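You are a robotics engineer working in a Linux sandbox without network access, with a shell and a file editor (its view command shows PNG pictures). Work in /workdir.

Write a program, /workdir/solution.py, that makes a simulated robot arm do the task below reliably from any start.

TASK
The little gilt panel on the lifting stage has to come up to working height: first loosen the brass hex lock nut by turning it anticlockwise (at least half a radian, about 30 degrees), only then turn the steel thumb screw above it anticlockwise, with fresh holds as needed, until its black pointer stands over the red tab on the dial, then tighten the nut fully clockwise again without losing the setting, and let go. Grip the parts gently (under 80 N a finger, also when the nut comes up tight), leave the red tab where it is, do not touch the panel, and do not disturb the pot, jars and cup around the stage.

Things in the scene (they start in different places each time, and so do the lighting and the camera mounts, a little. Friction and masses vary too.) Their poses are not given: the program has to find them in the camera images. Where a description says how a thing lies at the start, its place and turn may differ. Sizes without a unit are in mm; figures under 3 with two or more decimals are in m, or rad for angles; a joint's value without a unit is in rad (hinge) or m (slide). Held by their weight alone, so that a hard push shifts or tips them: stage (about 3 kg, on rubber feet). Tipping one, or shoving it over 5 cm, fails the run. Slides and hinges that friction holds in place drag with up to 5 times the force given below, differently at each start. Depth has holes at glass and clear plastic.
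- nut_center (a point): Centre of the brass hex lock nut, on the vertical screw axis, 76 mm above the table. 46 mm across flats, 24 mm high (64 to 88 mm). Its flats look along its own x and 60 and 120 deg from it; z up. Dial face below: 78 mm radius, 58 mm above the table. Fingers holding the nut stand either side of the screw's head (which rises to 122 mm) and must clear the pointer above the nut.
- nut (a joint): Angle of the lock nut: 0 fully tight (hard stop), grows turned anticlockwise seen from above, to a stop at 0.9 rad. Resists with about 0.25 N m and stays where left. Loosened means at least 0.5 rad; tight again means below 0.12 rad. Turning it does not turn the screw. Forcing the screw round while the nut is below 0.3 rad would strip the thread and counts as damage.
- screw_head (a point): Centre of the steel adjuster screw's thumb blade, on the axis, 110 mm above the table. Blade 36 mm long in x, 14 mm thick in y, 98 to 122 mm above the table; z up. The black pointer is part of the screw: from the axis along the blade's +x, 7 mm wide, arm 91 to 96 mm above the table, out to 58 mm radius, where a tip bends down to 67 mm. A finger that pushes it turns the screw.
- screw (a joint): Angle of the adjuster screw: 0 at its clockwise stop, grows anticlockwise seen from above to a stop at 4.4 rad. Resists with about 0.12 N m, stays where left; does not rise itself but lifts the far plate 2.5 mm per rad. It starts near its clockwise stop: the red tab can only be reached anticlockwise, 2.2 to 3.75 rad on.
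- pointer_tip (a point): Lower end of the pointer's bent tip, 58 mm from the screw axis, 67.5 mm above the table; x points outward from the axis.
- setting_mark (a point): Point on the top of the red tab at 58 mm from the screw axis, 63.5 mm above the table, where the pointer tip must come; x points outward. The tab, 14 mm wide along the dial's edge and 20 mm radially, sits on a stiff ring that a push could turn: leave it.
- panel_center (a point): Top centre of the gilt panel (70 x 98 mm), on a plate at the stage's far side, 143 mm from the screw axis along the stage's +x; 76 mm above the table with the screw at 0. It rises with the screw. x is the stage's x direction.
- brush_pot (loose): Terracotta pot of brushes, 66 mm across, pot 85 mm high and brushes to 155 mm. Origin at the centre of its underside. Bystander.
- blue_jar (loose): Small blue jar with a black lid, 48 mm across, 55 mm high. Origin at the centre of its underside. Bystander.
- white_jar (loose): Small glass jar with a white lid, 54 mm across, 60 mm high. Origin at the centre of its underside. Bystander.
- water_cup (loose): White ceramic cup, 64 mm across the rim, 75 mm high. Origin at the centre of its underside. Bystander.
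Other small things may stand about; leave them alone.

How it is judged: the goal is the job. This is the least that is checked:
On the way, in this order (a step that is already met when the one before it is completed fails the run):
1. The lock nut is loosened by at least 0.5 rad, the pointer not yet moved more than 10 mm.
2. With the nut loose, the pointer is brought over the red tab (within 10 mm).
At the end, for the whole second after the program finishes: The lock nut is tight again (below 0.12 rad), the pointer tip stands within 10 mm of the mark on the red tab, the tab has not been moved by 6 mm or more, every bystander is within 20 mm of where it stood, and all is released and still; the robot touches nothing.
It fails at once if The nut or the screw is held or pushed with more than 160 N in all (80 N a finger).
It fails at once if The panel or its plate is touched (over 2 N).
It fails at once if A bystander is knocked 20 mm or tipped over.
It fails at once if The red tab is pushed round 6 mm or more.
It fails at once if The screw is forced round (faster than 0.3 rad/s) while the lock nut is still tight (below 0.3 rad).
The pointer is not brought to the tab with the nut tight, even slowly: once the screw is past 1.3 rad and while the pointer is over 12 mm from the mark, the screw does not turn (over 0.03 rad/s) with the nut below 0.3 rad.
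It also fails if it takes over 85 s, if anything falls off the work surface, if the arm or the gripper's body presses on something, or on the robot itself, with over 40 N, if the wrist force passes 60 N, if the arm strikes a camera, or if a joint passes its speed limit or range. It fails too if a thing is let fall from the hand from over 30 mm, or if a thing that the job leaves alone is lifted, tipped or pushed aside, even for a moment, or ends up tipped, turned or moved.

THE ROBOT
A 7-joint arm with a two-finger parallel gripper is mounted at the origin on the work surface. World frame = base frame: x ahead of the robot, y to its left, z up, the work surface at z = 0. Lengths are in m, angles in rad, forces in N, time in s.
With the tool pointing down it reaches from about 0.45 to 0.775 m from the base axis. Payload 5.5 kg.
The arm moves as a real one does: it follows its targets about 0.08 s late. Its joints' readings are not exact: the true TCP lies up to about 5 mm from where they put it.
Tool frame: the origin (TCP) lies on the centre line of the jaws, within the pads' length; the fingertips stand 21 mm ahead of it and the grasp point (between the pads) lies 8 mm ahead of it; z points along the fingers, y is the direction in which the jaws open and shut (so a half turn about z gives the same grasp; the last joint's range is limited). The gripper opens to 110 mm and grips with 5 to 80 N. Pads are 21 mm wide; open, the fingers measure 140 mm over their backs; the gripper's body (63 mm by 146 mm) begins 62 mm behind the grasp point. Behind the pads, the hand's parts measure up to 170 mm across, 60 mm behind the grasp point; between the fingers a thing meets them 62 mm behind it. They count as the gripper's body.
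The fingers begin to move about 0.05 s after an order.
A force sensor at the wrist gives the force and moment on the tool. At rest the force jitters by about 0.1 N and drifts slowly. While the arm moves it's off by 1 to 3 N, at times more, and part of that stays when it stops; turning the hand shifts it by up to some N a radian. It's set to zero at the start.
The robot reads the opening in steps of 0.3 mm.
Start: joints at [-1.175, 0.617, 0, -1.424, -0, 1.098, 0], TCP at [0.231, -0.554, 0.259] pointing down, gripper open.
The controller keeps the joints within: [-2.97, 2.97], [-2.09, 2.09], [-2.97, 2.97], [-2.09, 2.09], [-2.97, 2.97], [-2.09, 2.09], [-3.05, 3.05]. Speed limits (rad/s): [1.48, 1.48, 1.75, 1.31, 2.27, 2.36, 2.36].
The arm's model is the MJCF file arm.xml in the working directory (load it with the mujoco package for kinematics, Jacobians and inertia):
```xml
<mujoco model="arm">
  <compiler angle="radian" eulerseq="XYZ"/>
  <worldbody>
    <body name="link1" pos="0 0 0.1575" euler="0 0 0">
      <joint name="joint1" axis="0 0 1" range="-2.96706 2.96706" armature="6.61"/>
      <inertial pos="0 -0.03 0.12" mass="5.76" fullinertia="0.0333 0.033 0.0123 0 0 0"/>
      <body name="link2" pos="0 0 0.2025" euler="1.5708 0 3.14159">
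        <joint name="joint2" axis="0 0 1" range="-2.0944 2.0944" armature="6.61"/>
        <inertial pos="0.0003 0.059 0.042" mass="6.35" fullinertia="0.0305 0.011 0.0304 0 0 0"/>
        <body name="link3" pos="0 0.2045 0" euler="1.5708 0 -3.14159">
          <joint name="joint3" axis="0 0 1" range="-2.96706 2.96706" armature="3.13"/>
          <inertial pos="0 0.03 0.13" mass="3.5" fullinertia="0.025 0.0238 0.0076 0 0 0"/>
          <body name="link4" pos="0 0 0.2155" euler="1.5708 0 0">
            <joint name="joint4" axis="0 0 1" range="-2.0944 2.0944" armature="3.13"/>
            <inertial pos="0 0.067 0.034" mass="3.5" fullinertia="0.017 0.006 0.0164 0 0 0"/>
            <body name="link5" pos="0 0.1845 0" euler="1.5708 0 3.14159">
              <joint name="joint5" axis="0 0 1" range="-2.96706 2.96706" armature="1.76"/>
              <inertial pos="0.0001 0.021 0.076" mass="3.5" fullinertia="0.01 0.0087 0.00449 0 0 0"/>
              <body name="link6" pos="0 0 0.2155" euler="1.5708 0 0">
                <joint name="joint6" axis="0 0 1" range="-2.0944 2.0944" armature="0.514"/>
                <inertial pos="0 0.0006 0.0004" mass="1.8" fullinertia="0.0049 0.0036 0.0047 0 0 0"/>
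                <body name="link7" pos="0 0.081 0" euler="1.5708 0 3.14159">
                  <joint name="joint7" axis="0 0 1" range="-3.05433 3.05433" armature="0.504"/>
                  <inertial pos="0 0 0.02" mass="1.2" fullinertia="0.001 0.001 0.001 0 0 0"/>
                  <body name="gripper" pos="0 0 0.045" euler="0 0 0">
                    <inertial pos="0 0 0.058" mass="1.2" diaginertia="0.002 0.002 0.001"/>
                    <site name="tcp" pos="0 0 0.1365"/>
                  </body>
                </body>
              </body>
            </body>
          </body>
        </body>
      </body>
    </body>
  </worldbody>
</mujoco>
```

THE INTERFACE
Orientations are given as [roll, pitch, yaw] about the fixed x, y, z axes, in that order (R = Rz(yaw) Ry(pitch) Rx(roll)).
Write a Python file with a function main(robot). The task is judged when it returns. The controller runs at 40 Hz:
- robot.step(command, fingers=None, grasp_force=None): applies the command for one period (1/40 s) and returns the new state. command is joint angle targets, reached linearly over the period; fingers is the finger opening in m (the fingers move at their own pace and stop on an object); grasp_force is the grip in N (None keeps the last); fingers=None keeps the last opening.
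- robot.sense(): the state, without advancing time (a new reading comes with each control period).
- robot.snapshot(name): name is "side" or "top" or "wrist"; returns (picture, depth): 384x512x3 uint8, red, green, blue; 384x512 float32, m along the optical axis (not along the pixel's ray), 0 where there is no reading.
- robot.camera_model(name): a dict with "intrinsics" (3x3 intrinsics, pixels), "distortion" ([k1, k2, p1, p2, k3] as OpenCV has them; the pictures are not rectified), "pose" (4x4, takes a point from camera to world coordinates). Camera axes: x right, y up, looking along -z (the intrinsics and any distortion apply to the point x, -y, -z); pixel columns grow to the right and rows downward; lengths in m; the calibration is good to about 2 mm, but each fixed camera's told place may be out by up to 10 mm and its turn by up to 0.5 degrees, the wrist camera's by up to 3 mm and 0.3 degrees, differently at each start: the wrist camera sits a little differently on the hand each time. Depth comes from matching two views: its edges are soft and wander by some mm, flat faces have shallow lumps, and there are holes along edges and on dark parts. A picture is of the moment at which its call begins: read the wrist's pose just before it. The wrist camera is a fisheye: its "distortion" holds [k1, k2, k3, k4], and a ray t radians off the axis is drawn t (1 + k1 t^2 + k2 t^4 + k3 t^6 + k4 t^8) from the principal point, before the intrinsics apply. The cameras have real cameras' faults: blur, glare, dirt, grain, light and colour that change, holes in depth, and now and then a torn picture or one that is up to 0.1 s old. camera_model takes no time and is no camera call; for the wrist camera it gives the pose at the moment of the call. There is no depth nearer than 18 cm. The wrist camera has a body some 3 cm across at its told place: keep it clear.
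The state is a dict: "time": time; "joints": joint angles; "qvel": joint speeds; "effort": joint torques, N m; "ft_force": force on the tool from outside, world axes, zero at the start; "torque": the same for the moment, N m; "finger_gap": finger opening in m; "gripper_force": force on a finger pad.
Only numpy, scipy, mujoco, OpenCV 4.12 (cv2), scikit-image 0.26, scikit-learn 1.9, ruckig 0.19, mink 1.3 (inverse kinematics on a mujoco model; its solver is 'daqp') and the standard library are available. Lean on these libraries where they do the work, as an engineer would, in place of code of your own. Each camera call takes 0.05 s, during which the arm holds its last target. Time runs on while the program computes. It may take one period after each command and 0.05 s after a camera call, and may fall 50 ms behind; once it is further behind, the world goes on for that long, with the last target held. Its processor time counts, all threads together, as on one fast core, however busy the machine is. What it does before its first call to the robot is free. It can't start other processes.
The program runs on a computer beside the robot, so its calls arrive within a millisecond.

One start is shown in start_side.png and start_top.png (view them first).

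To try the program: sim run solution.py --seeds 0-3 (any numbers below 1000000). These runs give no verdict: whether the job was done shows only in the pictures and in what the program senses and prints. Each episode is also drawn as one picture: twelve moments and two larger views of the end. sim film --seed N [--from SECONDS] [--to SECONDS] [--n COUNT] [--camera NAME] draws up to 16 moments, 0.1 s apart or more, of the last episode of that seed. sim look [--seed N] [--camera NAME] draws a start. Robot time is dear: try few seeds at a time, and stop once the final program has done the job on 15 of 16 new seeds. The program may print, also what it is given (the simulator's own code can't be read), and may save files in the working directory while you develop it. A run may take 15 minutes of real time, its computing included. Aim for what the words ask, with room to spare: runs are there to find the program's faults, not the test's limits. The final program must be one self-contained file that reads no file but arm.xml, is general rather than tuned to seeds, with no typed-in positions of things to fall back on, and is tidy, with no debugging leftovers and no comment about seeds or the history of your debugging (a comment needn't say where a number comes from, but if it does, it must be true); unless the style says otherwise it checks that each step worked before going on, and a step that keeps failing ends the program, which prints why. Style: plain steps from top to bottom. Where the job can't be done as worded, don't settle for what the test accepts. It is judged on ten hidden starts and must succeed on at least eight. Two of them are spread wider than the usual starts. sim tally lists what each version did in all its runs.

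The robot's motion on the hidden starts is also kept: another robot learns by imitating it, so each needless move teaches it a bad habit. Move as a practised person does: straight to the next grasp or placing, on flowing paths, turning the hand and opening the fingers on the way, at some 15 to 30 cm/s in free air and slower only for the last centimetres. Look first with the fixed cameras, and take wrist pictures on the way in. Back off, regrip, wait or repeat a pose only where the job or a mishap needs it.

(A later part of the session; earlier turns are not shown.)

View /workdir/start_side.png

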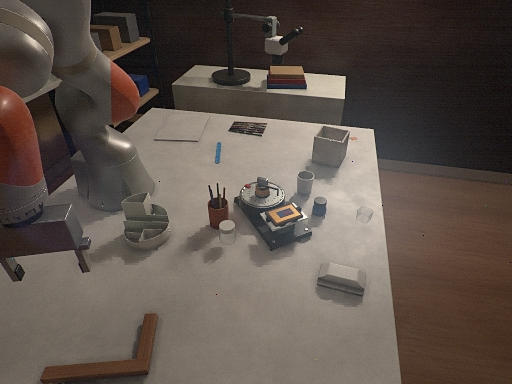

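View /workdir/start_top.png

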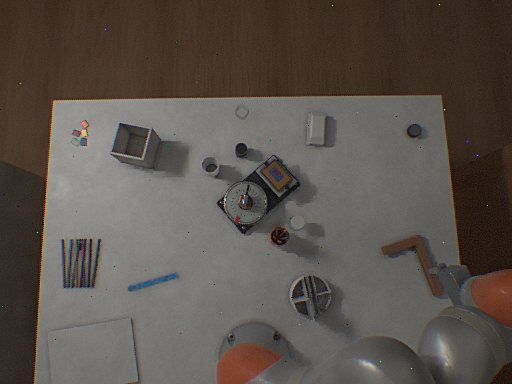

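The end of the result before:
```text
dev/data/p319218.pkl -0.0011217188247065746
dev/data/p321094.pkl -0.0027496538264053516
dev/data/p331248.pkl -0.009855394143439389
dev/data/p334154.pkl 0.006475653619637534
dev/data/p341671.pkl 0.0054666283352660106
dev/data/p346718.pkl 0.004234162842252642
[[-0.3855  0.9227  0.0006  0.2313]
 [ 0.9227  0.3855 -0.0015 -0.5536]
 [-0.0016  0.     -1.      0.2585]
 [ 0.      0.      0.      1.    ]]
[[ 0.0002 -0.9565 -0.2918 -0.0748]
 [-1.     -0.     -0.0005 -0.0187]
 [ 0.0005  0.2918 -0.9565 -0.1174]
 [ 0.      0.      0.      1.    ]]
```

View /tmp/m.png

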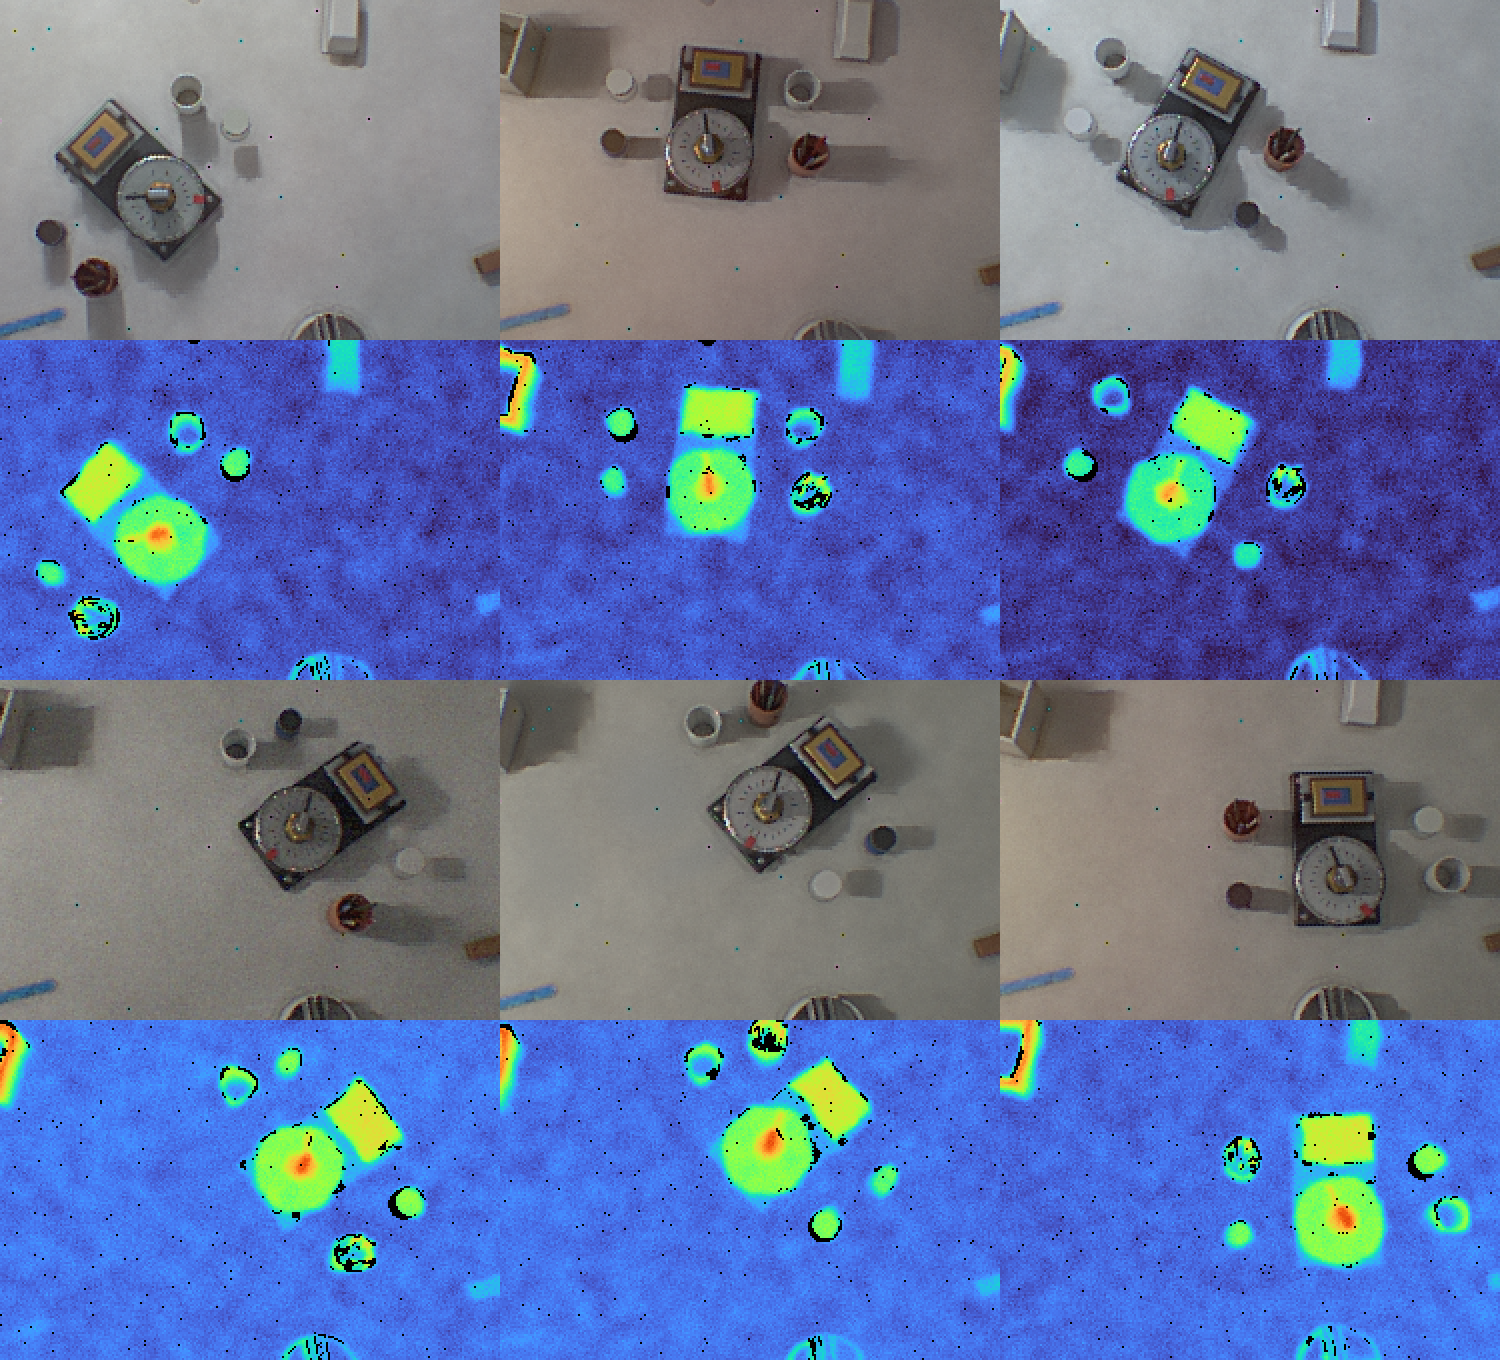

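```bash
cd /workdir; cat > dev/base.py <<'E'
import cv2, mink, mujoco, numpy as np, ruckig
DT=1/40
def wrap(a,p=2*np.pi): return (a+p/2)%p-p/2
def ring(c,r,a,z):
    r,a=np.broadcast_arrays(r,a)
    return np.stack([c[0]+r*np.cos(a),c[1]+r*np.sin(a),np.broadcast_to(z,r.shape)],-1)
class Pic:
    def __init__(s,cam,rgb,depth):
        s.K,s.D,s.pose=cam['intrinsics'],np.array(cam['distortion']),cam['pose'].copy()
        s.rgb=rgb.astype(np.float32);s.depth=depth
    def project(s,P):
        p=((P.reshape(-1,3)-s.pose[:3,3])@s.pose[:3,:3])*[1,-1,-1]
        f=cv2.fisheye.projectPoints if len(s.D)==4 else cv2.projectPoints
        return f(p[:,None],np.zeros(3),np.zeros(3),s.K,s.D)[0].reshape(P.shape[:-1]+(2,))
    def sample(s,P):
        return cv2.remap(s.rgb,s.project(P).astype(np.float32),None,cv2.INTER_LINEAR)
    def cloud(s):
        v,u=np.nonzero(s.depth>0);d=s.depth[v,u]
        f=cv2.fisheye.undistortPoints if len(s.D)==4 else cv2.undistortPoints
        xy=f(np.c_[u,v].astype(float)[:,None],s.K,s.D)[:,0]
        return np.c_[xy[:,0]*d,-xy[:,1]*d,-d]@s.pose[:3,:3].T+s.pose[:3,3]
def find_dial(pic):
    P=pic.cloud(); cell=.004; lo=np.array([.25,-.6]); n=(170,300)
    ij=((P[:,:2]-lo)/cell).astype(int); ok=((ij>=0)&(ij<n)).all(1)&(P[:,2]>-.03)
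    P,ij=P[ok],ij[ok]; z=P[:,2]-np.median(P[:,2])
    def layer(sel):
        m=np.zeros(n,np.float32); m[tuple(ij[sel].T)]=1; return m
    r=np.hypot(*np.mgrid[-25:26,-25:26])*cell
    def share(m,a,b):
        k=((r>=a)&(r<b)).astype(np.float32); return cv2.filter2D(m,-1,k/k.sum())
    face=layer(abs(z-.058)<.012)
    sc=share(face,.035,.076)-share(face,.082,.098)+.5*share(layer((z>.08)&(z<.135)),0,.02)
    i=np.unravel_index(sc.argmax(),n)
    return lo+(np.array(i)+.5)*cell, sc.max()
class Arm:
    def __init__(s,robot):
        s.robot=robot; s.model=mujoco.MjModel.from_xml_path('arm.xml'); s.cfg=mink.Configuration(s.model)
        s.task=mink.FrameTask('tcp','site',1.,.3); s.post=mink.PostureTask(s.model,[0,0,1,0,0,0,0]); s.post.set_target(np.zeros(7))
        s.state=robot.sense(); s.cfg.update(s.state['joints'])
        T=s.cfg.get_transform_frame_to_world('tcp','site').as_matrix(); q=s.state['joints']
        s.pose=np.r_[T[:3,3],q[0]+np.pi-q[6]]
    def step(s,pose,fingers=None,force=None):
        c,n=np.cos(pose[3]),np.sin(pose[3])
        s.task.set_target(mink.SE3.from_matrix(np.array([[c,n,0,pose[0]],[n,-c,0,pose[1]],[0,0,-1,pose[2]],[0,0,0,1.]])))
        for _ in range(2): s.cfg.integrate_inplace(mink.solve_ik(s.cfg,[s.task,s.post],DT,'daqp',1e-8,limits=[]),DT)
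        s.pose=np.array(pose); s.state=s.robot.step(s.cfg.q,fingers,force)
    def move(s,goal,fingers=None):
        i=ruckig.InputParameter(4); i.current_position=s.pose; i.target_position=goal
        i.max_velocity=[.25,.25,.2,1.3]; i.max_acceleration=[.6,.6,.6,4]; i.max_jerk=[4,4,4,25]; i.synchronization=ruckig.Synchronization.Phase
        t=ruckig.Trajectory(4); ruckig.Ruckig(4).calculate(i,t)
        for x in np.arange(DT,t.duration+DT,DT): s.step(t.at_time(min(x,t.duration))[0],fingers)
E
cat dev/base.py > dev/probe2.py; cat >> dev/probe2.py <<'E'
import pickle
def main(robot):
    arm=Arm(robot); rec=[]
    def snap(n):
        cam=robot.camera_model(n); st=robot.sense(); r=robot.snapshot(n); rec.append((n,cam,*r,st,arm.pose.copy())); return Pic(cam,*r)
    snap('wrist')
    c,sc=find_dial(snap('top')); print(c,sc,robot.sense()['time'])
    y0=np.arctan2(c[1],c[0])+np.pi
    for z,dy,g in [(.24,0,.11),(.19,0,.07),(.16,0,.07),(.16,-np.pi/2,.07),(.16,-2.9,.07),(.19,-2.9,.07)]:
        arm.move(np.r_[c,z,y0+dy],g)
        for _ in range(10): arm.step(arm.pose)
        snap('wrist'); print(arm.state['time'],arm.state['ft_force'].round(2),arm.state['torque'].round(3),arm.state['joints'].round(3))
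    pickle.dump(rec,open(f'/workdir/dev/data/h{int(c[0]*1e3)}_{int(c[1]*1e3)}.pkl','wb'))
E
python - <<'E'
import sys,pickle,glob,time; sys.path.insert(0,'dev')
from base import *
for f in sorted(glob.glob('dev/data/p*.pkl')):
    t=time.time();print(find_dial(Pic(*pickle.load(open(f,'rb'))['top'][0])),time.time()-t)
E
sim run dev/probe2.py --seeds 0-2
```

```text
(array([0.472, 0.102]), np.float32(1.3642758)) 0.0780942440032959
(array([0.56 , 0.018]), np.float32(1.3723375)) 0.061957359313964844
(array([0.54, 0.07]), np.float32(1.3994868)) 0.06223893165588379
(array([ 0.572, -0.158]), np.float32(1.3627257)) 0.06280779838562012
(array([ 0.596, -0.102]), np.float32(1.3687859)) 0.06211113929748535
(array([ 0.456, -0.206]), np.float32(1.3901359)) 0.06226849555969238
seed 0: ran (10.8 s)
  peaks (forces smoothed over 0.04 s; joint_speed as a share of its limit): {'wrist_N': 1.88, 'joint_speed': 0.55}
  printed:
    [ 0.596 -0.106] 1.3581383 0.1
    2.725 [-8.07 -2.58 -0.37] [-0.08   0.265 -0.059] [-0.176  0.65  -0.    -1.42   0.     1.071  0.   ]
    3.775 [-8.25 -2.31 -0.06] [-0.067  0.269 -0.056] [-0.176  0.713  0.    -1.456 -0.     0.973  0.   ]
    4.7 [-8.09 -2.42  0.03] [-0.075  0.264 -0.055] [-0.176  0.755  0.    -1.47  -0.     0.917  0.   ]
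    6.7 [ 4.34 -2.07  0.04] [-0.057 -0.151  0.002] [-0.176  0.755 -0.    -1.47  -0.     0.917  1.571]
    8.525 [  5.69 -12.91   0.14] [-0.433 -0.206 -0.075] [-0.176  0.755  0.    -1.47   0.     0.917  2.9  ]
    9.45 [  6.   -12.79  -0.14] [-0.433 -0.206 -0.075] [-0.176  0.713 -0.    -1.456 -0.     0.973  2.9  ]
seed 1: ran (11.65 s)
  peaks (forces smoothed over 0.04 s; joint_speed as a share of its limit): {'wrist_N': 1.56, 'joint_speed': 0.55}
  printed:
    [0.468 0.106] 1.36479 0.1
    3.575 [1.79 7.36 0.05] [ 0.047 -0.018 -0.127] [ 0.223  0.399  0.    -1.829 -0.     0.913 -0.   ]
    4.625 [ 1.6   7.42 -0.1 ] [ 0.05  -0.018 -0.121] [ 0.223  0.481  0.    -1.865 -0.     0.796  0.   ]
    5.55 [1.74 7.55 0.12] [ 0.054 -0.018 -0.127] [ 0.223  0.535  0.    -1.88  -0.     0.727  0.   ]
    7.55 [-0.89 -0.49  0.19] [0.01 0.   0.01] [ 0.223  0.535  0.    -1.88  -0.     0.727  1.571]
    9.375 [-7.78  0.57  0.27] [0.011 0.035 0.034] [ 0.223  0.535 -0.    -1.88  -0.     0.727  2.9  ]
    10.3 [-7.68  0.88  0.04] [0.012 0.027 0.038] [ 0.223  0.481  0.    -1.865 -0.     0.796  2.9  ]
seed 2: ran (10.57 s)
  peaks (forces smoothed over 0.04 s; joint_speed as a share of its limit): {'wrist_N': 1.92, 'joint_speed': 0.55}
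  printed:
    [ 0.572 -0.158] 1.3769652 0.1
    2.5 [-0.26  1.8   0.1 ] [-0.006 -0.013  0.008] [-0.269  0.625  0.    -1.463  0.     1.053  0.   ]
    3.55 [0.3  1.54 0.24] [ 0.    -0.004  0.001] [-0.269  0.69   0.    -1.498  0.     0.954  0.   ]
    4.475 [0.08 1.83 0.23] [-0.005 -0.005  0.009] [-0.269  0.733 -0.    -1.512 -0.     0.897  0.   ]
    6.475 [-0.76 -1.25  0.06] [ 0.017 -0.02  -0.027] [-0.27   0.733  0.    -1.512 -0.     0.897  1.571]
    8.3 [-3.43 -0.42  0.32] [ 0.005 -0.034 -0.055] [-0.269  0.733  0.    -1.512 -0.     0.897  2.9  ]
    9.225 [-3.25 -0.5  -0.26] [ 0.005 -0.03  -0.051] [-0.27   0.69   0.    -1.498 -0.     0.954  2.9  ]
seed 0 drawn, picture: /workdir/pics/film_9_0.png
seed 1 drawn, picture: /workdir/pics/film_9_1.png
seed 2 drawn, picture: /workdir/pics/film_9_2.png
3 run
```

```bash
cd /workdir; cat > dev/v2.py <<'E'
import sys,pickle,glob,time; sys.path.insert(0,'dev')
from base import *
rows=[]
for f in sorted(glob.glob('dev/data/h*.pkl')):
    rec=pickle.load(open(f,'rb'))
    rows.append(np.hstack([cv2.resize(rec[i][2][60:290,130:360,::-1],None,fx=2,fy=2,interpolation=cv2.INTER_CUBIC) for i in (2,3,4,6)]))
cv2.imwrite('/tmp/m.png',np.vstack(rows))
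E
python dev/v2.py
```

View /tmp/m.png

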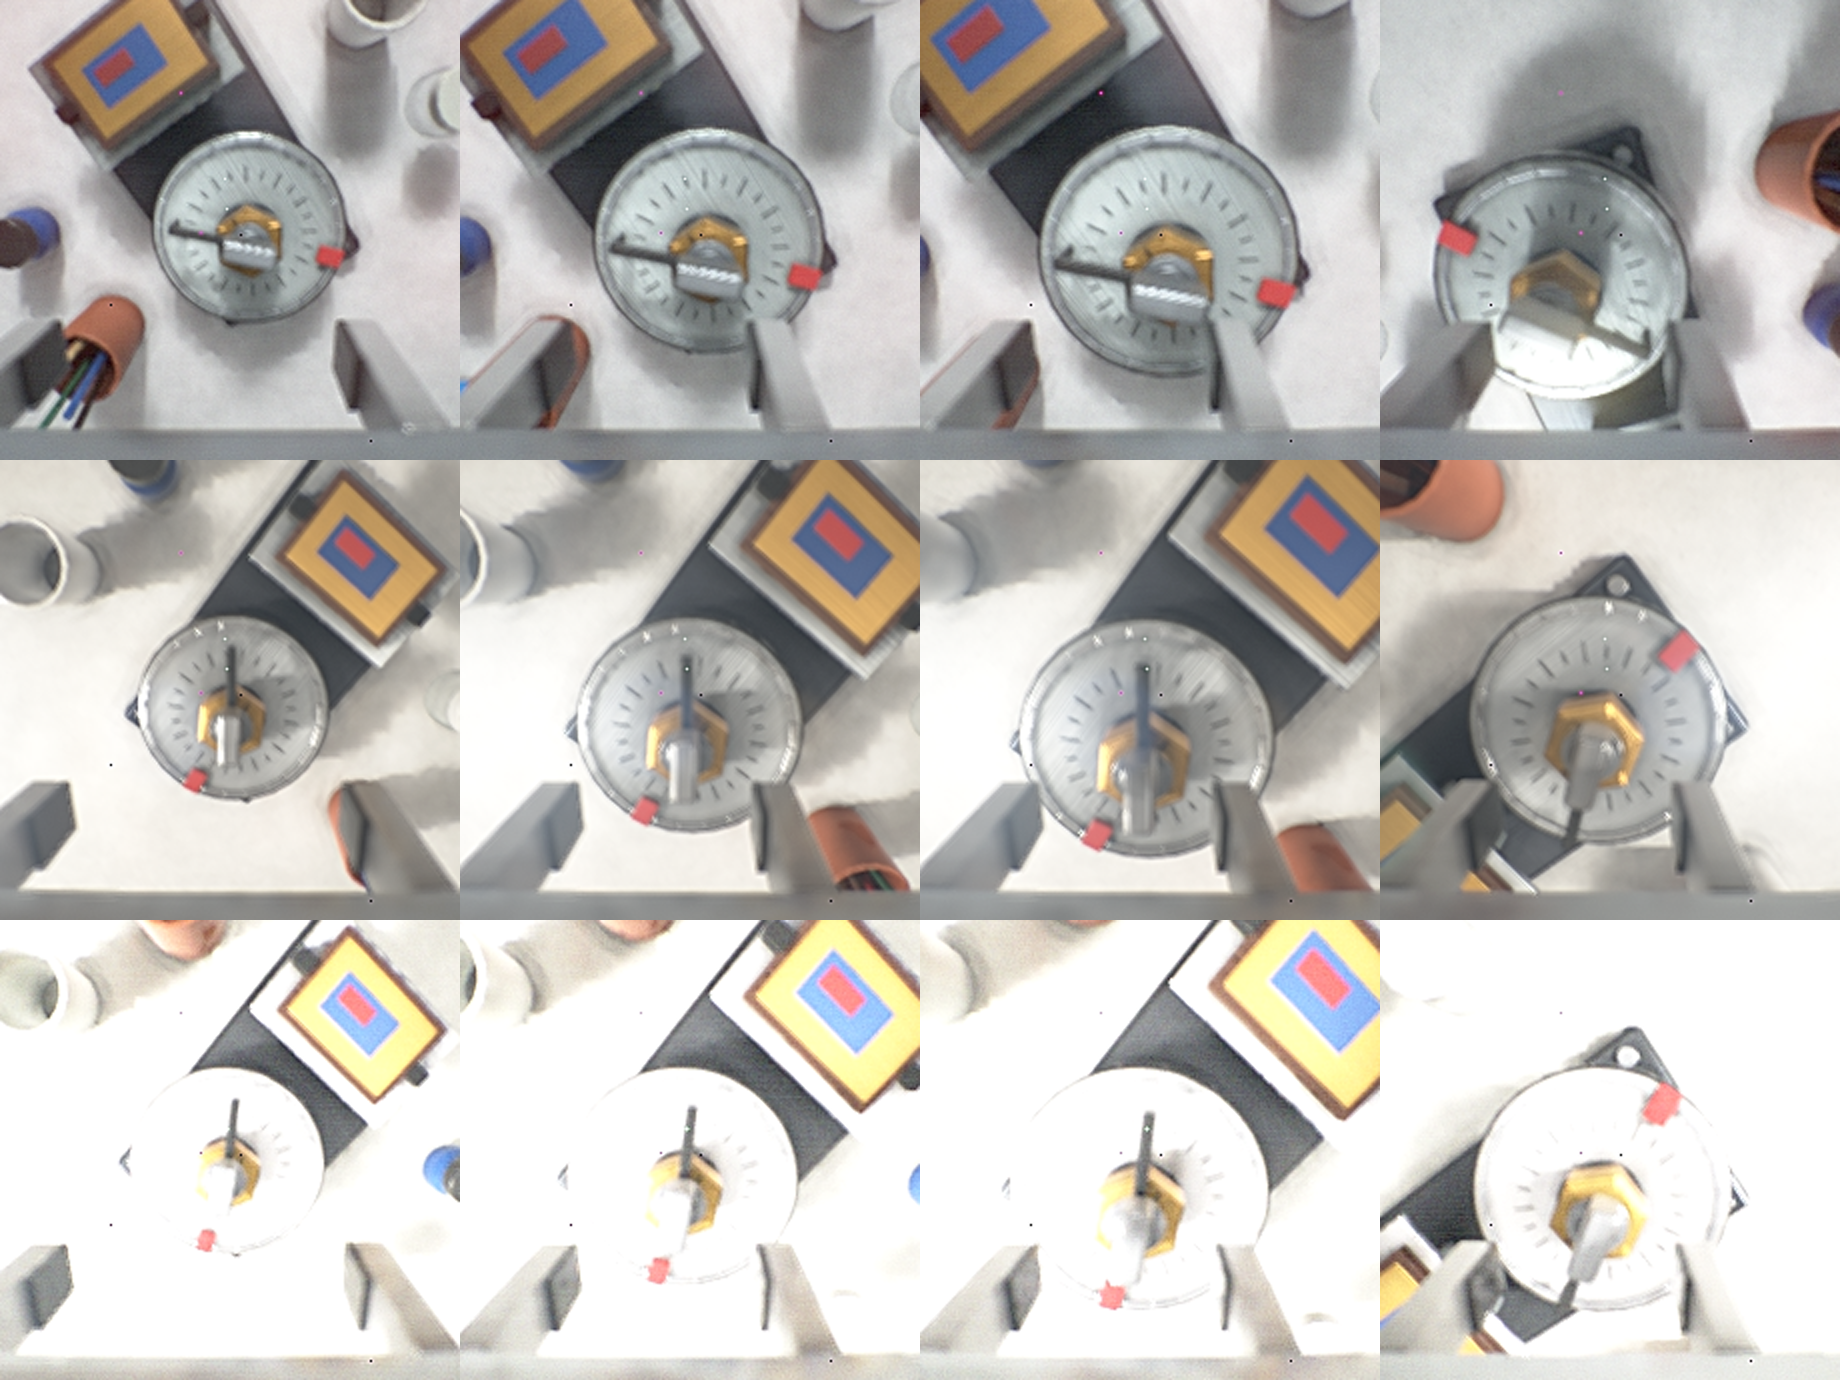

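```bash
cd /workdir; cat > dev/v3.py <<'E'
import sys,pickle,glob,time; sys.path.insert(0,'dev')
from base import *
rows=[]
for f in sorted(glob.glob('dev/data/h*.pkl')):
    rec=pickle.load(open(f,'rb')); row=[]
    for i in range(2,8):
        pic=Pic(*rec[i][1:4]); c=rec[i][5][:2]; P=pic.cloud(); r=np.hypot(*(P[:,:2]-c).T)
        s=(r>.035)&(r<.065); t=(r>.1)&(r<.2)&(abs(P[:,2])<.012)
        print(f,i,s.sum(),np.median(P[s,2]).round(4),np.median(P[t,2]).round(4))
        if i in(2,3):
            g=np.mgrid[-150:150,-150:150]*.0003
            im=pic.sample(np.stack([c[0]-g[0],c[1]-g[1],g[0]*0+.088],-1))
            ch=(im[...,0]-im[...,2])/(im[...,0]+20)
            row+=[im[...,::-1],np.dstack([np.clip(ch*400,0,255)]*3)]
        if i==2:
            d=cv2.applyColorMap(np.clip((pic.depth-.18)/.22*255,0,255).astype(np.uint8),cv2.COLORMAP_TURBO);d[pic.depth==0]=0
            row+=[cv2.resize(d[80:280,150:350],(300,300))]
    rows.append(np.hstack(row))
cv2.imwrite('/tmp/m.png',np.vstack(rows).astype(np.uint8))
rows=[]
for f in sorted(glob.glob('dev/data/p*.pkl')):
    pic=Pic(*pickle.load(open(f,'rb'))['wrist'][0]); st=pickle.load(open(f,'rb'))['state']
    m=mujoco.MjModel.from_xml_path('arm.xml');dd=mujoco.MjData(m);dd.qpos[:]=st['joints'];mujoco.mj_kinematics(m,dd)
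    R=dd.site_xmat[0].reshape(3,3)
    pts=np.array([[x,y,z] for x in(-.0105,.0105) for y in(-.0552,.0552) for z in (.021,-.005)])@R.T+dd.site_xpos[0]
    uv=pic.project(pts); im=cv2.resize(pic.rgb[205:285,110:350,::-1].astype(np.uint8),None,fx=4,fy=4,interpolation=cv2.INTER_CUBIC)
    for p in uv: cv2.circle(im,tuple(np.round((p-[110,205]+.5)*4-.5).astype(int)),2,(0,0,255),-1)
    rows.append(im)
cv2.imwrite('/tmp/f.png',np.hstack([np.vstack(rows[:3]),np.vstack(rows[3:])]))
E
python dev/v3.py
```

View /tmp/m.png

View /tmp/f.png

```text
dev/data/h468_105.pkl 2 3333 0.0615 0.0027
dev/data/h468_105.pkl 3 4608 0.0617 0.0028
dev/data/h468_105.pkl 4 5584 0.0618 0.0029
dev/data/h468_105.pkl 5 5550 0.0616 0.0023
dev/data/h468_105.pkl 6 4717 0.0614 0.0021
dev/data/h468_105.pkl 7 4062 0.0614 0.002
dev/data/h572_-157.pkl 2 3470 0.0637 0.0054
dev/data/h572_-157.pkl 3 4751 0.0634 0.0053
dev/data/h572_-157.pkl 4 5727 0.0632 0.0052
dev/data/h572_-157.pkl 5 6028 0.0631 0.0045
dev/data/h572_-157.pkl 6 6138 0.063 0.0043
dev/data/h572_-157.pkl 7 5007 0.0632 0.0045
dev/data/h596_-105.pkl 2 3541 0.0637 0.0055
dev/data/h596_-105.pkl 3 4842 0.0636 0.0057
dev/data/h596_-105.pkl 4 5838 0.0636 0.0058
dev/data/h596_-105.pkl 5 5864 0.0635 0.0041
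dev/data/h596_-105.pkl 6 5980 0.0634 0.0041
dev/data/h596_-105.pkl 7 4894 0.0635 0.0043
```

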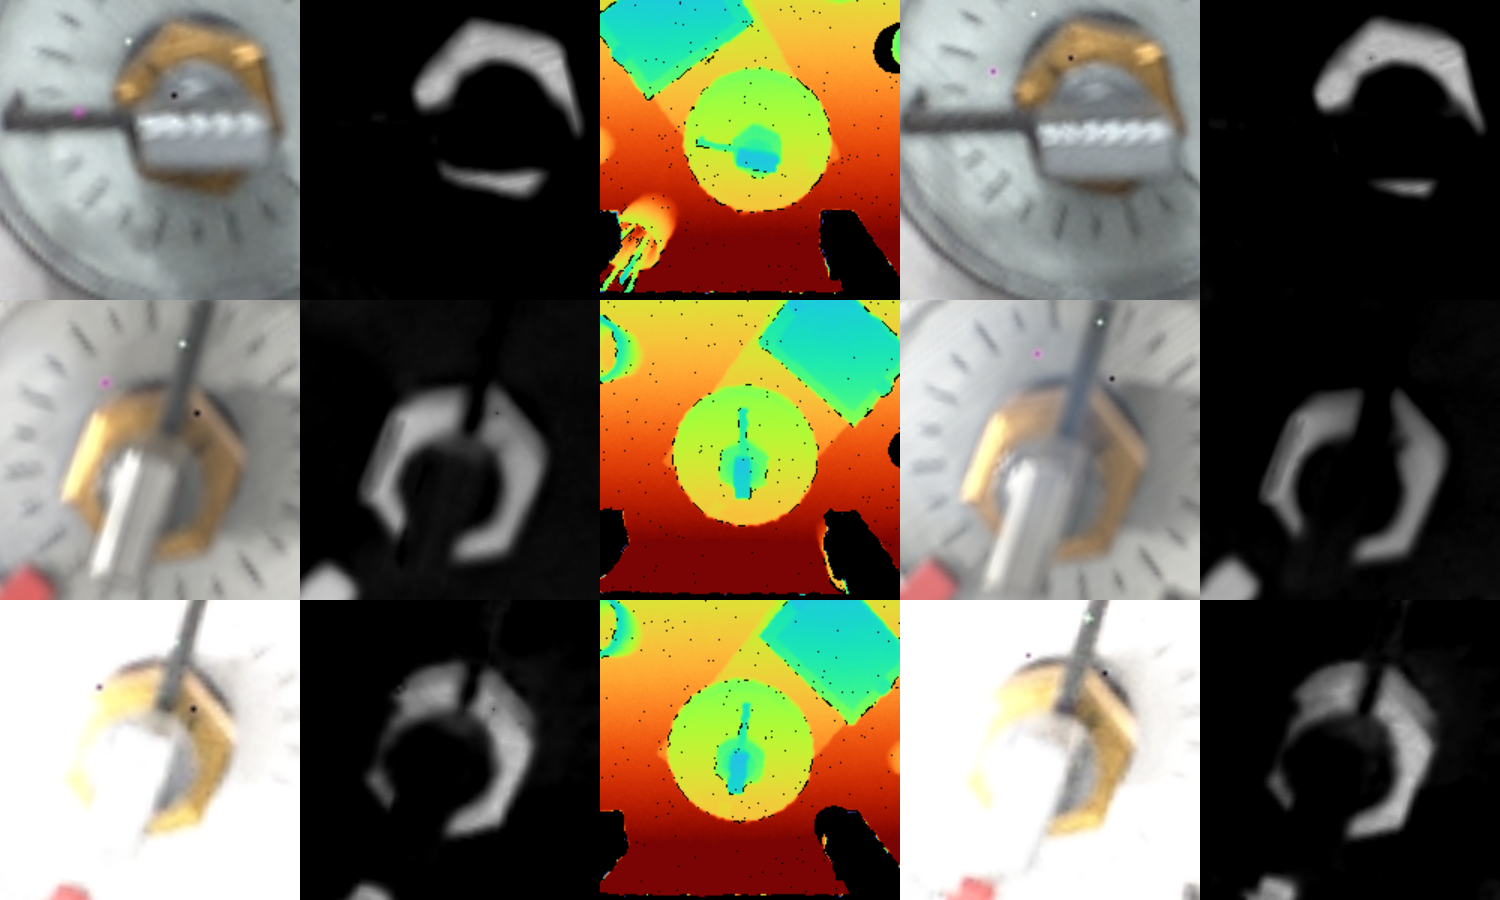

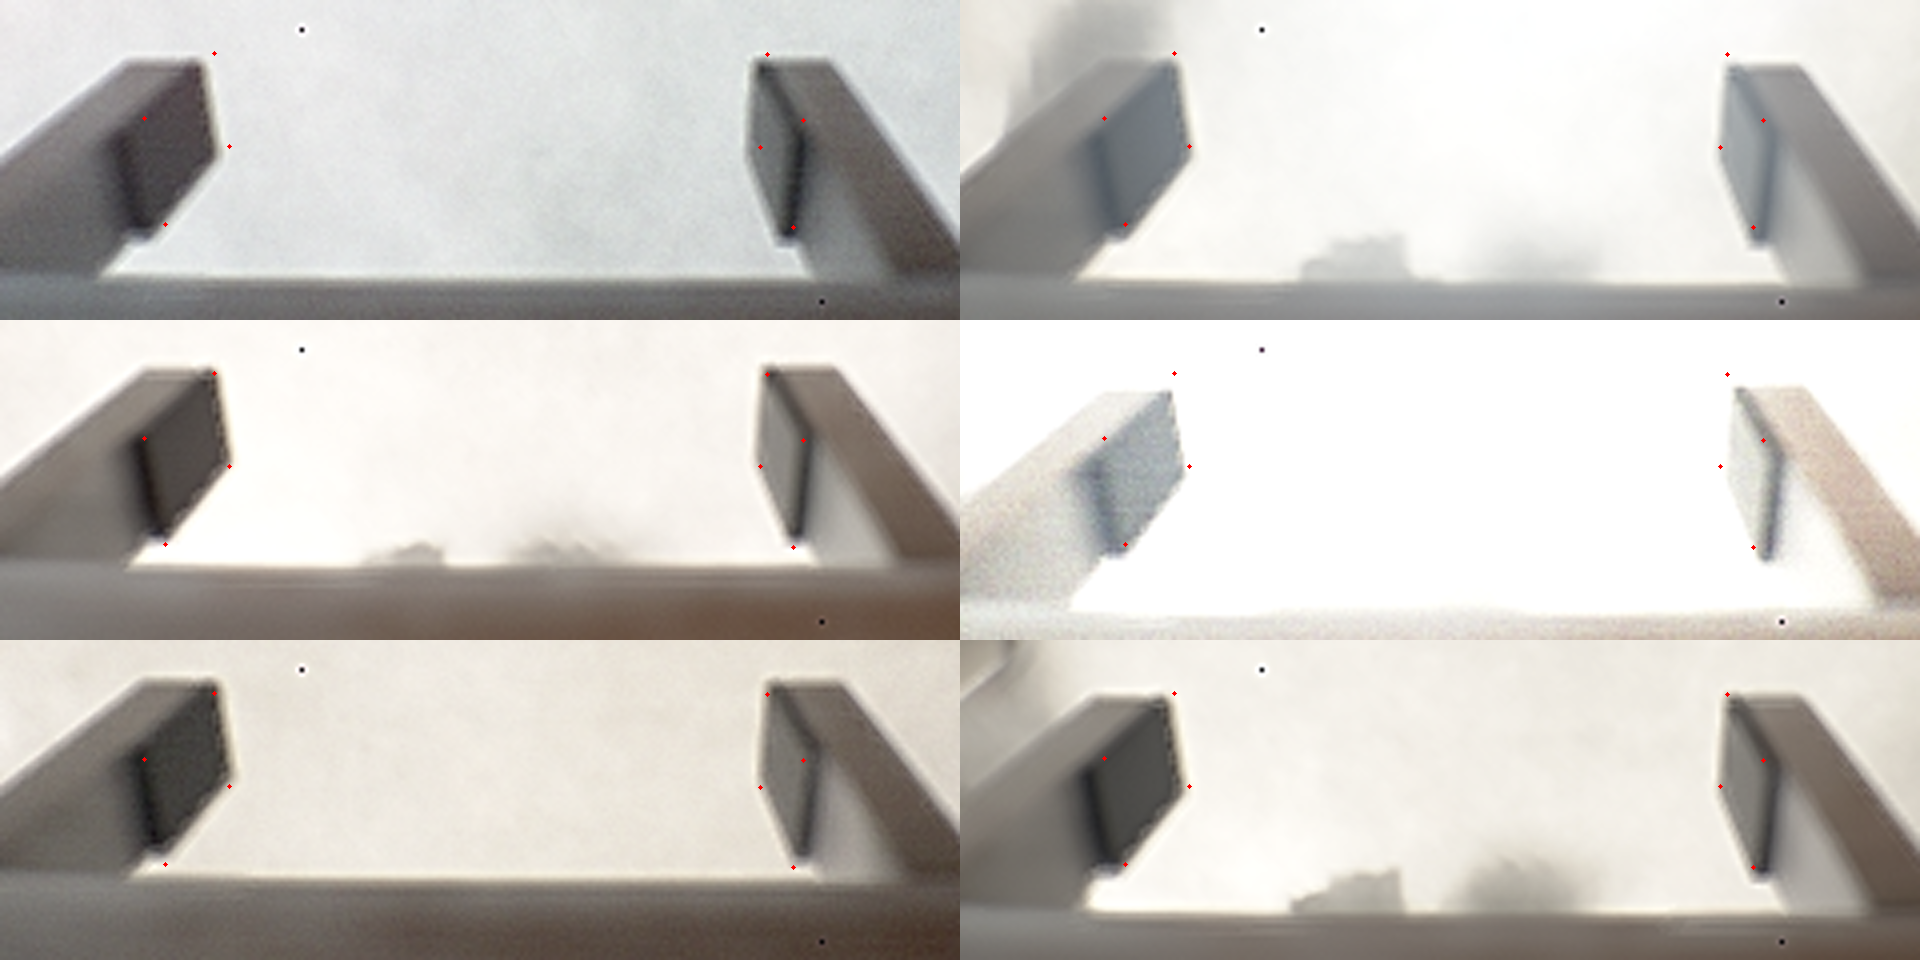

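```bash
cd /workdir; cat > dev/vis.py <<'E'
"""Set the lifting stage: loosen the lock nut, turn the screw to the red tab, tighten the nut.

The hand points straight down throughout. Its pose is [x, y, z, yaw], where yaw is the
heading of the tool's x axis, counted on without wrapping as the last joint turns.
"""
from dataclasses import dataclass

import cv2
import mink
import mujoco
import numpy as np
import ruckig
from scipy import ndimage, optimize

DT = 1 / 40

# The stage: heights are above the table.
DIAL_Z, DIAL_RADIUS = 0.058, 0.078
NUT_BOTTOM, NUT_TOP, NUT_WIDTH = 0.064, 0.088, 0.046
POINTER_Z, POINTER_RADIUS = 0.094, 0.058
BLADE_WIDTH = 0.014
TAB_Z = 0.0635

# The hand.
TIP_AHEAD, PAD_WIDTH, FULL_GAP = 0.021, 0.021, 0.110


class Failure(Exception):
    """A step did not work."""


def wrap(angle, period=2 * np.pi):
    return (angle + period / 2) % period - period / 2


def polar(centre, radius, angle, z):
    """World points around a vertical axis; radius, angle and z broadcast together."""
    return np.stack(np.broadcast_arrays(centre[0] + radius * np.cos(angle),
                                        centre[1] + radius * np.sin(angle), z), axis=-1)


# ---------------------------------------------------------------- seeing

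class Picture:
    """One snapshot, which can be read at world points."""

    def __init__(self, robot, name, shift=(0.0, 0.0, 0.0)):
        model = robot.camera_model(name)
        colour, self.depth = robot.snapshot(name)
        self.lens = cv2.fisheye if name == "wrist" else cv2
        self.intrinsics = np.asarray(model["intrinsics"], float)
        self.distortion = np.asarray(model["distortion"], float)
        self.axes = model["pose"][:3, :3] * [1, -1, -1]
        self.origin = model["pose"][:3, 3] + shift
        red, green, blue = cv2.split(cv2.medianBlur(colour, 3).astype(np.float32))
        self.grey = (red + green + blue) / 3
        self.redness = (red - np.maximum(green, blue)) / (red + 20)
        self.brassiness = (green - blue) / (green + 20)

    def read(self, layer, points):
        """Values of an image layer where the world points appear."""
        local = (points.reshape(-1, 1, 3) - self.origin) @ self.axes
        pixels = self.lens.projectPoints(local, np.zeros(3), np.zeros(3),
                                         self.intrinsics, self.distortion)[0][:, 0]
        values = ndimage.map_coordinates(layer, pixels.T[::-1], order=1, mode="nearest")
        return values.reshape(points.shape[:-1])

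    def cloud(self):
        """World point of every pixel, NaN where there is no depth."""
        rows, columns = np.nonzero(self.depth > 0)
        pixels = np.c_[columns, rows].astype(np.float32)[:, None]
        rays = self.lens.undistortPoints(pixels, self.intrinsics, self.distortion)[:, 0]
        local = np.c_[rays, np.ones(len(rays))] * self.depth[rows, columns, None]
        points = np.full(self.depth.shape + (3,), np.nan)
        points[rows, columns] = local @ self.axes.T + self.origin
        return points


def best_shift(score, reach, count):
    """The (dx, dy) on a square grid for which score, given all of them at once, is highest."""
    steps = np.linspace(-reach, reach, count)
    shifts = np.array([[dx, dy, 0.0] for dx in steps for dy in steps])
    scores = score(shifts)
    return shifts[scores.argmax()], scores.max()


def find_camera_shift(picture, tool, gap):
    """Error of the wrist camera's told place, in tool axes, from the outline of the fingertips."""
    edge, outward = [], []
    for side in (-1, 1):
        for along in np.linspace(0.15, 0.85, 6):
            edge += [[-PAD_WIDTH / 2, side * (gap / 2 + 0.012 * along), TIP_AHEAD],
                     [PAD_WIDTH * (along - 0.5), side * gap / 2, TIP_AHEAD],
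                     [PAD_WIDTH / 2, side * gap / 2, TIP_AHEAD - 0.02 * along]]
            outward += [[-1, 0, 0], [0, -side, 0], [0, -side, 0]]
    edge, outward = np.array(edge), 0.001 * np.array(outward)

    def brightness(points):
        return np.log(picture.read(picture.grey, points @ tool[:3, :3].T + tool[:3, 3]) + 20)

    def contrast(shifts):
        points = edge - shifts[:, None]
        return (brightness(points + outward) - brightness(points - outward)).mean(axis=1)

    return best_shift(contrast, 0.006, 31)


def find_dial(cloud):
    """Centre of a disc of the dial's size and height with a boss in its middle, and the table's height."""
    cell, corner, shape = 0.004, np.array([0.2, -0.7]), (175, 350)
    points = cloud[cloud[..., 2] > -0.03]
    cells = np.floor((points[:, :2] - corner) / cell).astype(int)
    inside = ((cells >= 0) & (cells < shape)).all(axis=1)
    table = np.median(points[inside, 2])
    cells, heights = cells[inside], points[inside, 2] - table
    radius = np.hypot(*np.mgrid[-25:26, -25:26]) * cell

    def share(low, high, inner, outer):
        filled = np.zeros(shape, np.float32)
        filled[tuple(cells[(heights > low) & (heights < high)].T)] = 1
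        ring = ((radius >= inner) & (radius < outer)).astype(np.float32)
        return cv2.filter2D(filled, -1, ring / ring.sum())

    face = DIAL_Z - 0.012, DIAL_Z + 0.012
    score = share(*face, 0.035, 0.076) - share(*face, 0.082, 0.098) + share(0.08, 0.135, 0, 0.02) / 2
    if score.max() < 0.8:
        raise Failure("the dial is not in view")
    return corner + cell * (np.array(np.unravel_index(score.argmax(), shape)) + 0.5), table


def fit_rim(picture, cloud, centre):
    """Exact centre of the dial from the drop in depth at its rim, and the table's height."""
    distance = np.linalg.norm(cloud[..., :2] - centre, axis=-1)
    on_face = (distance > 0.04) & (distance < 0.06) & (abs(cloud[..., 2] - DIAL_Z) < 0.02)
    if on_face.sum() < 300:
        raise Failure("the dial's face gives no depth")
    face = np.median(cloud[on_face, 2])
    radii, angles = np.arange(0.055, 0.105, 0.0005), np.radians(np.arange(0, 360, 3))
    heights = picture.read(cloud[..., 2], polar(centre, radii, angles[:, None], face))
    below = heights < face - 0.008
    seen = below.any(axis=1) & ~below[:, 0]
    rim = polar(centre, radii[below.argmax(axis=1)], angles, face)[seen, :2]
    if len(rim) < 60:
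        raise Failure("too little of the dial's rim is in view")
    fit = optimize.least_squares(lambda p: np.linalg.norm(rim - p[:2], axis=1) - p[2],
                                 [*centre, DIAL_RADIUS], loss="cauchy", f_scale=0.001)
    return fit.x[:2], face - DIAL_Z, fit.x[2], np.median(abs(fit.fun)), len(rim)


def find_pointer(picture, centre, table):
    """Heading of the pointer: the spoke that is darker than the dial on both its sides."""
    angles, radii = np.radians(np.arange(0, 360, 0.5))[:, None], np.linspace(0.030, 0.054, 9)

    def brightness(aside):
        points = polar(centre, radii, angles + aside / radii, table + POINTER_Z)
        return np.log(picture.read(picture.grey, points) + 10)

    spoke = (brightness(-0.002) + brightness(0) + brightness(0.002)) / 3
    contrast = (np.minimum(brightness(-0.008), brightness(0.008)) - spoke).mean(axis=1)
    contrast = ndimage.gaussian_filter1d(contrast, 3, mode="wrap")
    return angles[contrast.argmax(), 0], contrast.max()


def find_tab(picture, centre, table):
    """Heading of the red tab: midway between its two sides, as the pointer may hide its middle."""
    angles, radii = np.radians(np.arange(0, 360, 0.5)), np.linspace(0.058, 0.070, 5)
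    redness = picture.read(picture.redness, polar(centre, radii, angles[:, None], table + TAB_Z)).mean(axis=1)
    redness -= np.median(redness)
    aside = wrap(angles - angles[redness.argmax()])
    red = aside[(abs(aside) < 0.3) & (redness > redness.max() / 2)]
    return angles[redness.argmax()] + (red.min() + red.max()) / 2, redness.max(), np.ptp(red)


def find_flats(picture, centre, table):
    """Heading of one of the nut's flats, from the outline of the brass."""
    headings = np.radians(np.arange(0, 60, 1.0))
    normals = headings[:, None, None] + np.radians(np.arange(0, 360, 60))[:, None]
    along = np.linspace(-0.011, 0.011, 7)
    # A flat that faces the camera is outlined by its lower edge, any other by its upper one.
    faces_camera = (polar((0, 0), 1, normals, 0)[..., :2] @ (picture.origin[:2] - centre)) > NUT_WIDTH / 2
    z = table + np.where(faces_camera, NUT_BOTTOM, NUT_TOP - 0.002)

    def brass(out):
        points = polar(centre, np.hypot(out, along), normals + np.arctan2(along, out), z)
        return picture.read(picture.brassiness, points).mean(axis=2)

    offsets = NUT_WIDTH / 2 + np.arange(-0.003, 0.0031, 0.0005)
    profile = np.array([brass(out) for out in offsets])
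    sharpness = (profile[:-4] - profile[4:]).max(axis=0).sum(axis=1)
    sharpness = ndimage.gaussian_filter1d(sharpness, 2, mode="wrap")
    return headings[sharpness.argmax()], sharpness.max(), sharpness.min()
E
cat > dev/t1.py <<'E'
import sys,pickle,glob,time; sys.path.insert(0,'dev')
from vis import *
np.set_printoptions(precision=4,suppress=True)
class Fake:
    def __init__(s,cam,rgb,d): s.a=cam,rgb,d
    def camera_model(s,n): return s.a[0]
    def snapshot(s,n): return s.a[1:]
m=mujoco.MjModel.from_xml_path('arm.xml');dd=mujoco.MjData(m)
def tool(q):
    dd.qpos[:]=q;mujoco.mj_kinematics(m,dd);T=np.eye(4);T[:3,:3]=dd.site_xmat[0].reshape(3,3);T[:3,3]=dd.site_xpos[0];return T
if __name__=='__main__':
  for f in sorted(glob.glob('dev/data/p*.pkl')):
    d=pickle.load(open(f,'rb'))
    for k in (0,1):
        t=time.time();s=find_camera_shift(Picture(Fake(*d['wrist'][k]),'wrist'),tool(d['state']['joints']),d['state']['finger_gap']);t1=time.time()
        p=Picture(Fake(*d['top'][k]),'top');c,tb=find_dial(p.cloud())
        print(s,c,np.array(find_pointer(p,c,tb)),np.array(find_tab(p,c,tb)),round(t1-t,3),round(time.time()-t1,3))
  for f in sorted(glob.glob('dev/data/h*.pkl')):
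    rec=pickle.load(open(f,'rb'))
    sh,q=find_camera_shift(Picture(Fake(*rec[0][1:4]),'wrist'),tool(rec[0][4]['joints']),rec[0][4]['finger_gap']);print(f,sh,q)
    for r in rec[2:]:
        t=time.time()
        p=Picture(Fake(*r[1:4]),'wrist',tool(r[4]['joints'])[:3,:3]@sh);cl=p.cloud();t1=time.time()
        c,tb,*x=fit_rim(p,cl,r[5][:2])
        print(r[5][2:],c,round(tb,4),np.array(x),np.array(find_pointer(p,c,tb)),np.array(find_tab(p,c,tb)),np.array(find_flats(p,c,tb)),round(t1-t,3),round(time.time()-t1,3))
E
python dev/t1.py
```

```text
(array([-0.002 , -0.0028,  0.    ]), np.float32(0.4791449)) [0.47  0.102] [1.5533 0.314 ] [4.6862 0.5107 0.2094] 0.024 0.068
(array([-0.0016, -0.0028,  0.    ]), np.float32(0.4760262)) [0.47  0.102] [1.5533 0.2992] [4.6862 0.5134 0.2094] 0.014 0.054
(array([0.0008, 0.    , 0.    ]), np.float32(0.47955698)) [0.558 0.018] [0.1396 0.424 ] [3.3336 0.458  0.192 ] 0.014 0.055
(array([0.0008, 0.    , 0.    ]), np.float32(0.48054826)) [0.558 0.018] [0.1396 0.4324] [3.3379 0.4551 0.2007] 0.014 0.056
(array([0.002 , 0.0004, 0.    ]), np.float32(0.5068673)) [0.542 0.07 ] [5.873 0.412] [3.1503 0.5428 0.2094] 0.014 0.055
(array([0.002 , 0.0004, 0.    ]), np.float32(0.5068689)) [0.538 0.066] [5.9865 0.4397] [3.0849 0.559  0.2356] 0.015 0.057
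(array([-0.0028,  0.    ,  0.    ]), np.float32(0.30391228)) [ 0.574 -0.154] [5.9341 0.3226] [2.3867 0.4585 0.2182] 0.015 0.057
(array([-0.0028,  0.    ,  0.    ]), np.float32(0.3041014)) [ 0.57  -0.158] [6.0476 0.3586] [2.3038 0.4451 0.2094] 0.014 0.055
(array([-0.0036, -0.0016,  0.    ]), np.float32(0.13104229)) [ 0.598 -0.102] [5.9341 0.4556] [2.666  0.4223 0.2182] 0.014 0.054
(array([-0.0036, -0.0016,  0.    ]), np.float32(0.1309219)) [ 0.598 -0.102] [5.9341 0.4563] [2.6616 0.4266 0.2094] 0.016 0.054
(array([-0.0008, -0.0008,  0.    ]), np.float32(0.4528524)) [ 0.454 -0.206] [0.3403 0.4229] [3.9008 0.4877 0.2443] 0.014 0.055
(array([-0.0008, -0.0008,  0.    ]), np.float32(0.45296276)) [ 0.458 -0.206] [0.3752 0.4237] [3.8528 0.4775 0.2182] 0.014 0.055
dev/data/h468_105.pkl [-0.002  -0.0028  0.    ] 0.47719002
[0.24   3.3643] [0.4832 0.0886] 0.0035 [  0.0779   0.0013 114.    ] [1.597  0.5882] [4.6688 0.6011 0.2443] [0.8727 0.5165 0.3121] 0.017 0.031
[0.19   3.3643] [0.4825 0.0891] 0.0036 [  0.0779   0.0011 104.    ] [1.5795 0.5872] [4.6862 0.599  0.2443] [0.8727 0.4727 0.3229] 0.019 0.028
[0.16   3.3643] [0.4829 0.0894] 0.0037 [  0.0775   0.0011 104.    ] [1.5882 0.5479] [4.6775 0.5859 0.2443] [0.8552 0.4415 0.2791] 0.017 0.026
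[0.16   1.7935] [0.4821 0.0888] 0.0035 [  0.0774   0.0009 110.    ] [1.6057 0.4424] [4.6644 0.5921 0.2182] [0.8203 0.7346 0.4623] 0.019 0.027
[0.16   0.4643] [0.4816 0.0896] 0.0035 [  0.0777   0.0006 107.    ] [1.6319 0.4058] [4.66   0.5486 0.2269] [0.8029 0.328  0.2132] 0.017 0.028
[0.19   0.4643] [0.482  0.0891] 0.0035 [  0.0778   0.0006 108.    ] [1.6406 0.4994] [4.66   0.5608 0.2269] [0.8029 0.3492 0.2399] 0.018 0.027
dev/data/h572_-157.pkl [-0.0028  0.      0.    ] 0.3036078
[0.24   2.8721] [ 0.5673 -0.1606] 0.0056 [  0.0763   0.0008 120.    ] [5.9865 0.3871] [2.3475 0.4882 0.2269] [0.1047 0.5458 0.3614] 0.021 0.027
[0.19   2.8721] [ 0.5673 -0.1607] 0.0053 [  0.0767   0.0007 112.    ] [5.9778 0.2603] [2.3431 0.4249 0.2182] [0.1047 0.473  0.2868] 0.019 0.027
[0.16   2.8721] [ 0.5676 -0.1608] 0.0051 [  0.0763   0.0007 106.    ] [5.9778 0.2161] [2.3431 0.4248 0.2182] [0.1222 0.5262 0.2793] 0.017 0.026
[0.16   1.3013] [ 0.5647 -0.1612] 0.005 [  0.0766   0.0008 111.    ] [5.9778 0.3522] [2.4129 0.1314 0.0611] [0.1396 0.3079 0.2   ] 0.017 0.027
[ 0.16   -0.0279] [ 0.5644 -0.1593] 0.005 [  0.0767   0.0007 109.    ] [5.9952 0.4038] [2.3475 0.3816 0.2094] [0.1571 0.5712 0.3917] 0.018 0.027
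[ 0.19   -0.0279] [ 0.5645 -0.1591] 0.0052 [  0.0765   0.0006 115.    ] [5.9865 0.4859] [2.3475 0.4902 0.2269] [0.1745 0.5788 0.3752] 0.018 0.027
dev/data/h596_-105.pkl [-0.0036 -0.0016  0.    ] 0.1328274
[0.24   2.9656] [ 0.5985 -0.1071] 0.0056 [  0.0768   0.0008 120.    ] [5.9428 0.3903] [2.6747 0.3574 0.1833] [0.0873 0.5041 0.3993] 0.017 0.025
[0.19   2.9656] [ 0.5986 -0.1075] 0.0056 [  0.0764   0.0006 114.    ] [5.9428 0.348 ] [2.6791 0.3424 0.192 ] [0.1222 0.53   0.3909] 0.017 0.024
[0.16   2.9656] [ 0.5981 -0.1067] 0.0055 [  0.0776   0.0009 107.    ] [5.9254 0.3337] [2.6922 0.3547 0.2007] [0.1396 0.5388 0.4037] 0.017 0.027
[0.16   1.3948] [ 0.5939 -0.1072] 0.0055 [  0.077    0.0006 108.    ] [5.9516 0.4626] [2.7096 0.1523 0.1658] [0.1222 0.3283 0.2465] 0.017 0.026
[0.16   0.0656] [ 0.5941 -0.1035] 0.0054 [  0.0772   0.0007 106.    ] [5.9603 0.3814] [2.6747 0.393  0.2182] [0.2094 0.7369 0.4083] 0.018 0.028
[0.19   0.0656] [ 0.5938 -0.1041] 0.0055 [  0.0769   0.0006 114.    ] [5.969 0.469] [2.666  0.3848 0.2182] [0.2443 0.7084 0.434 ] 0.018 0.026
```

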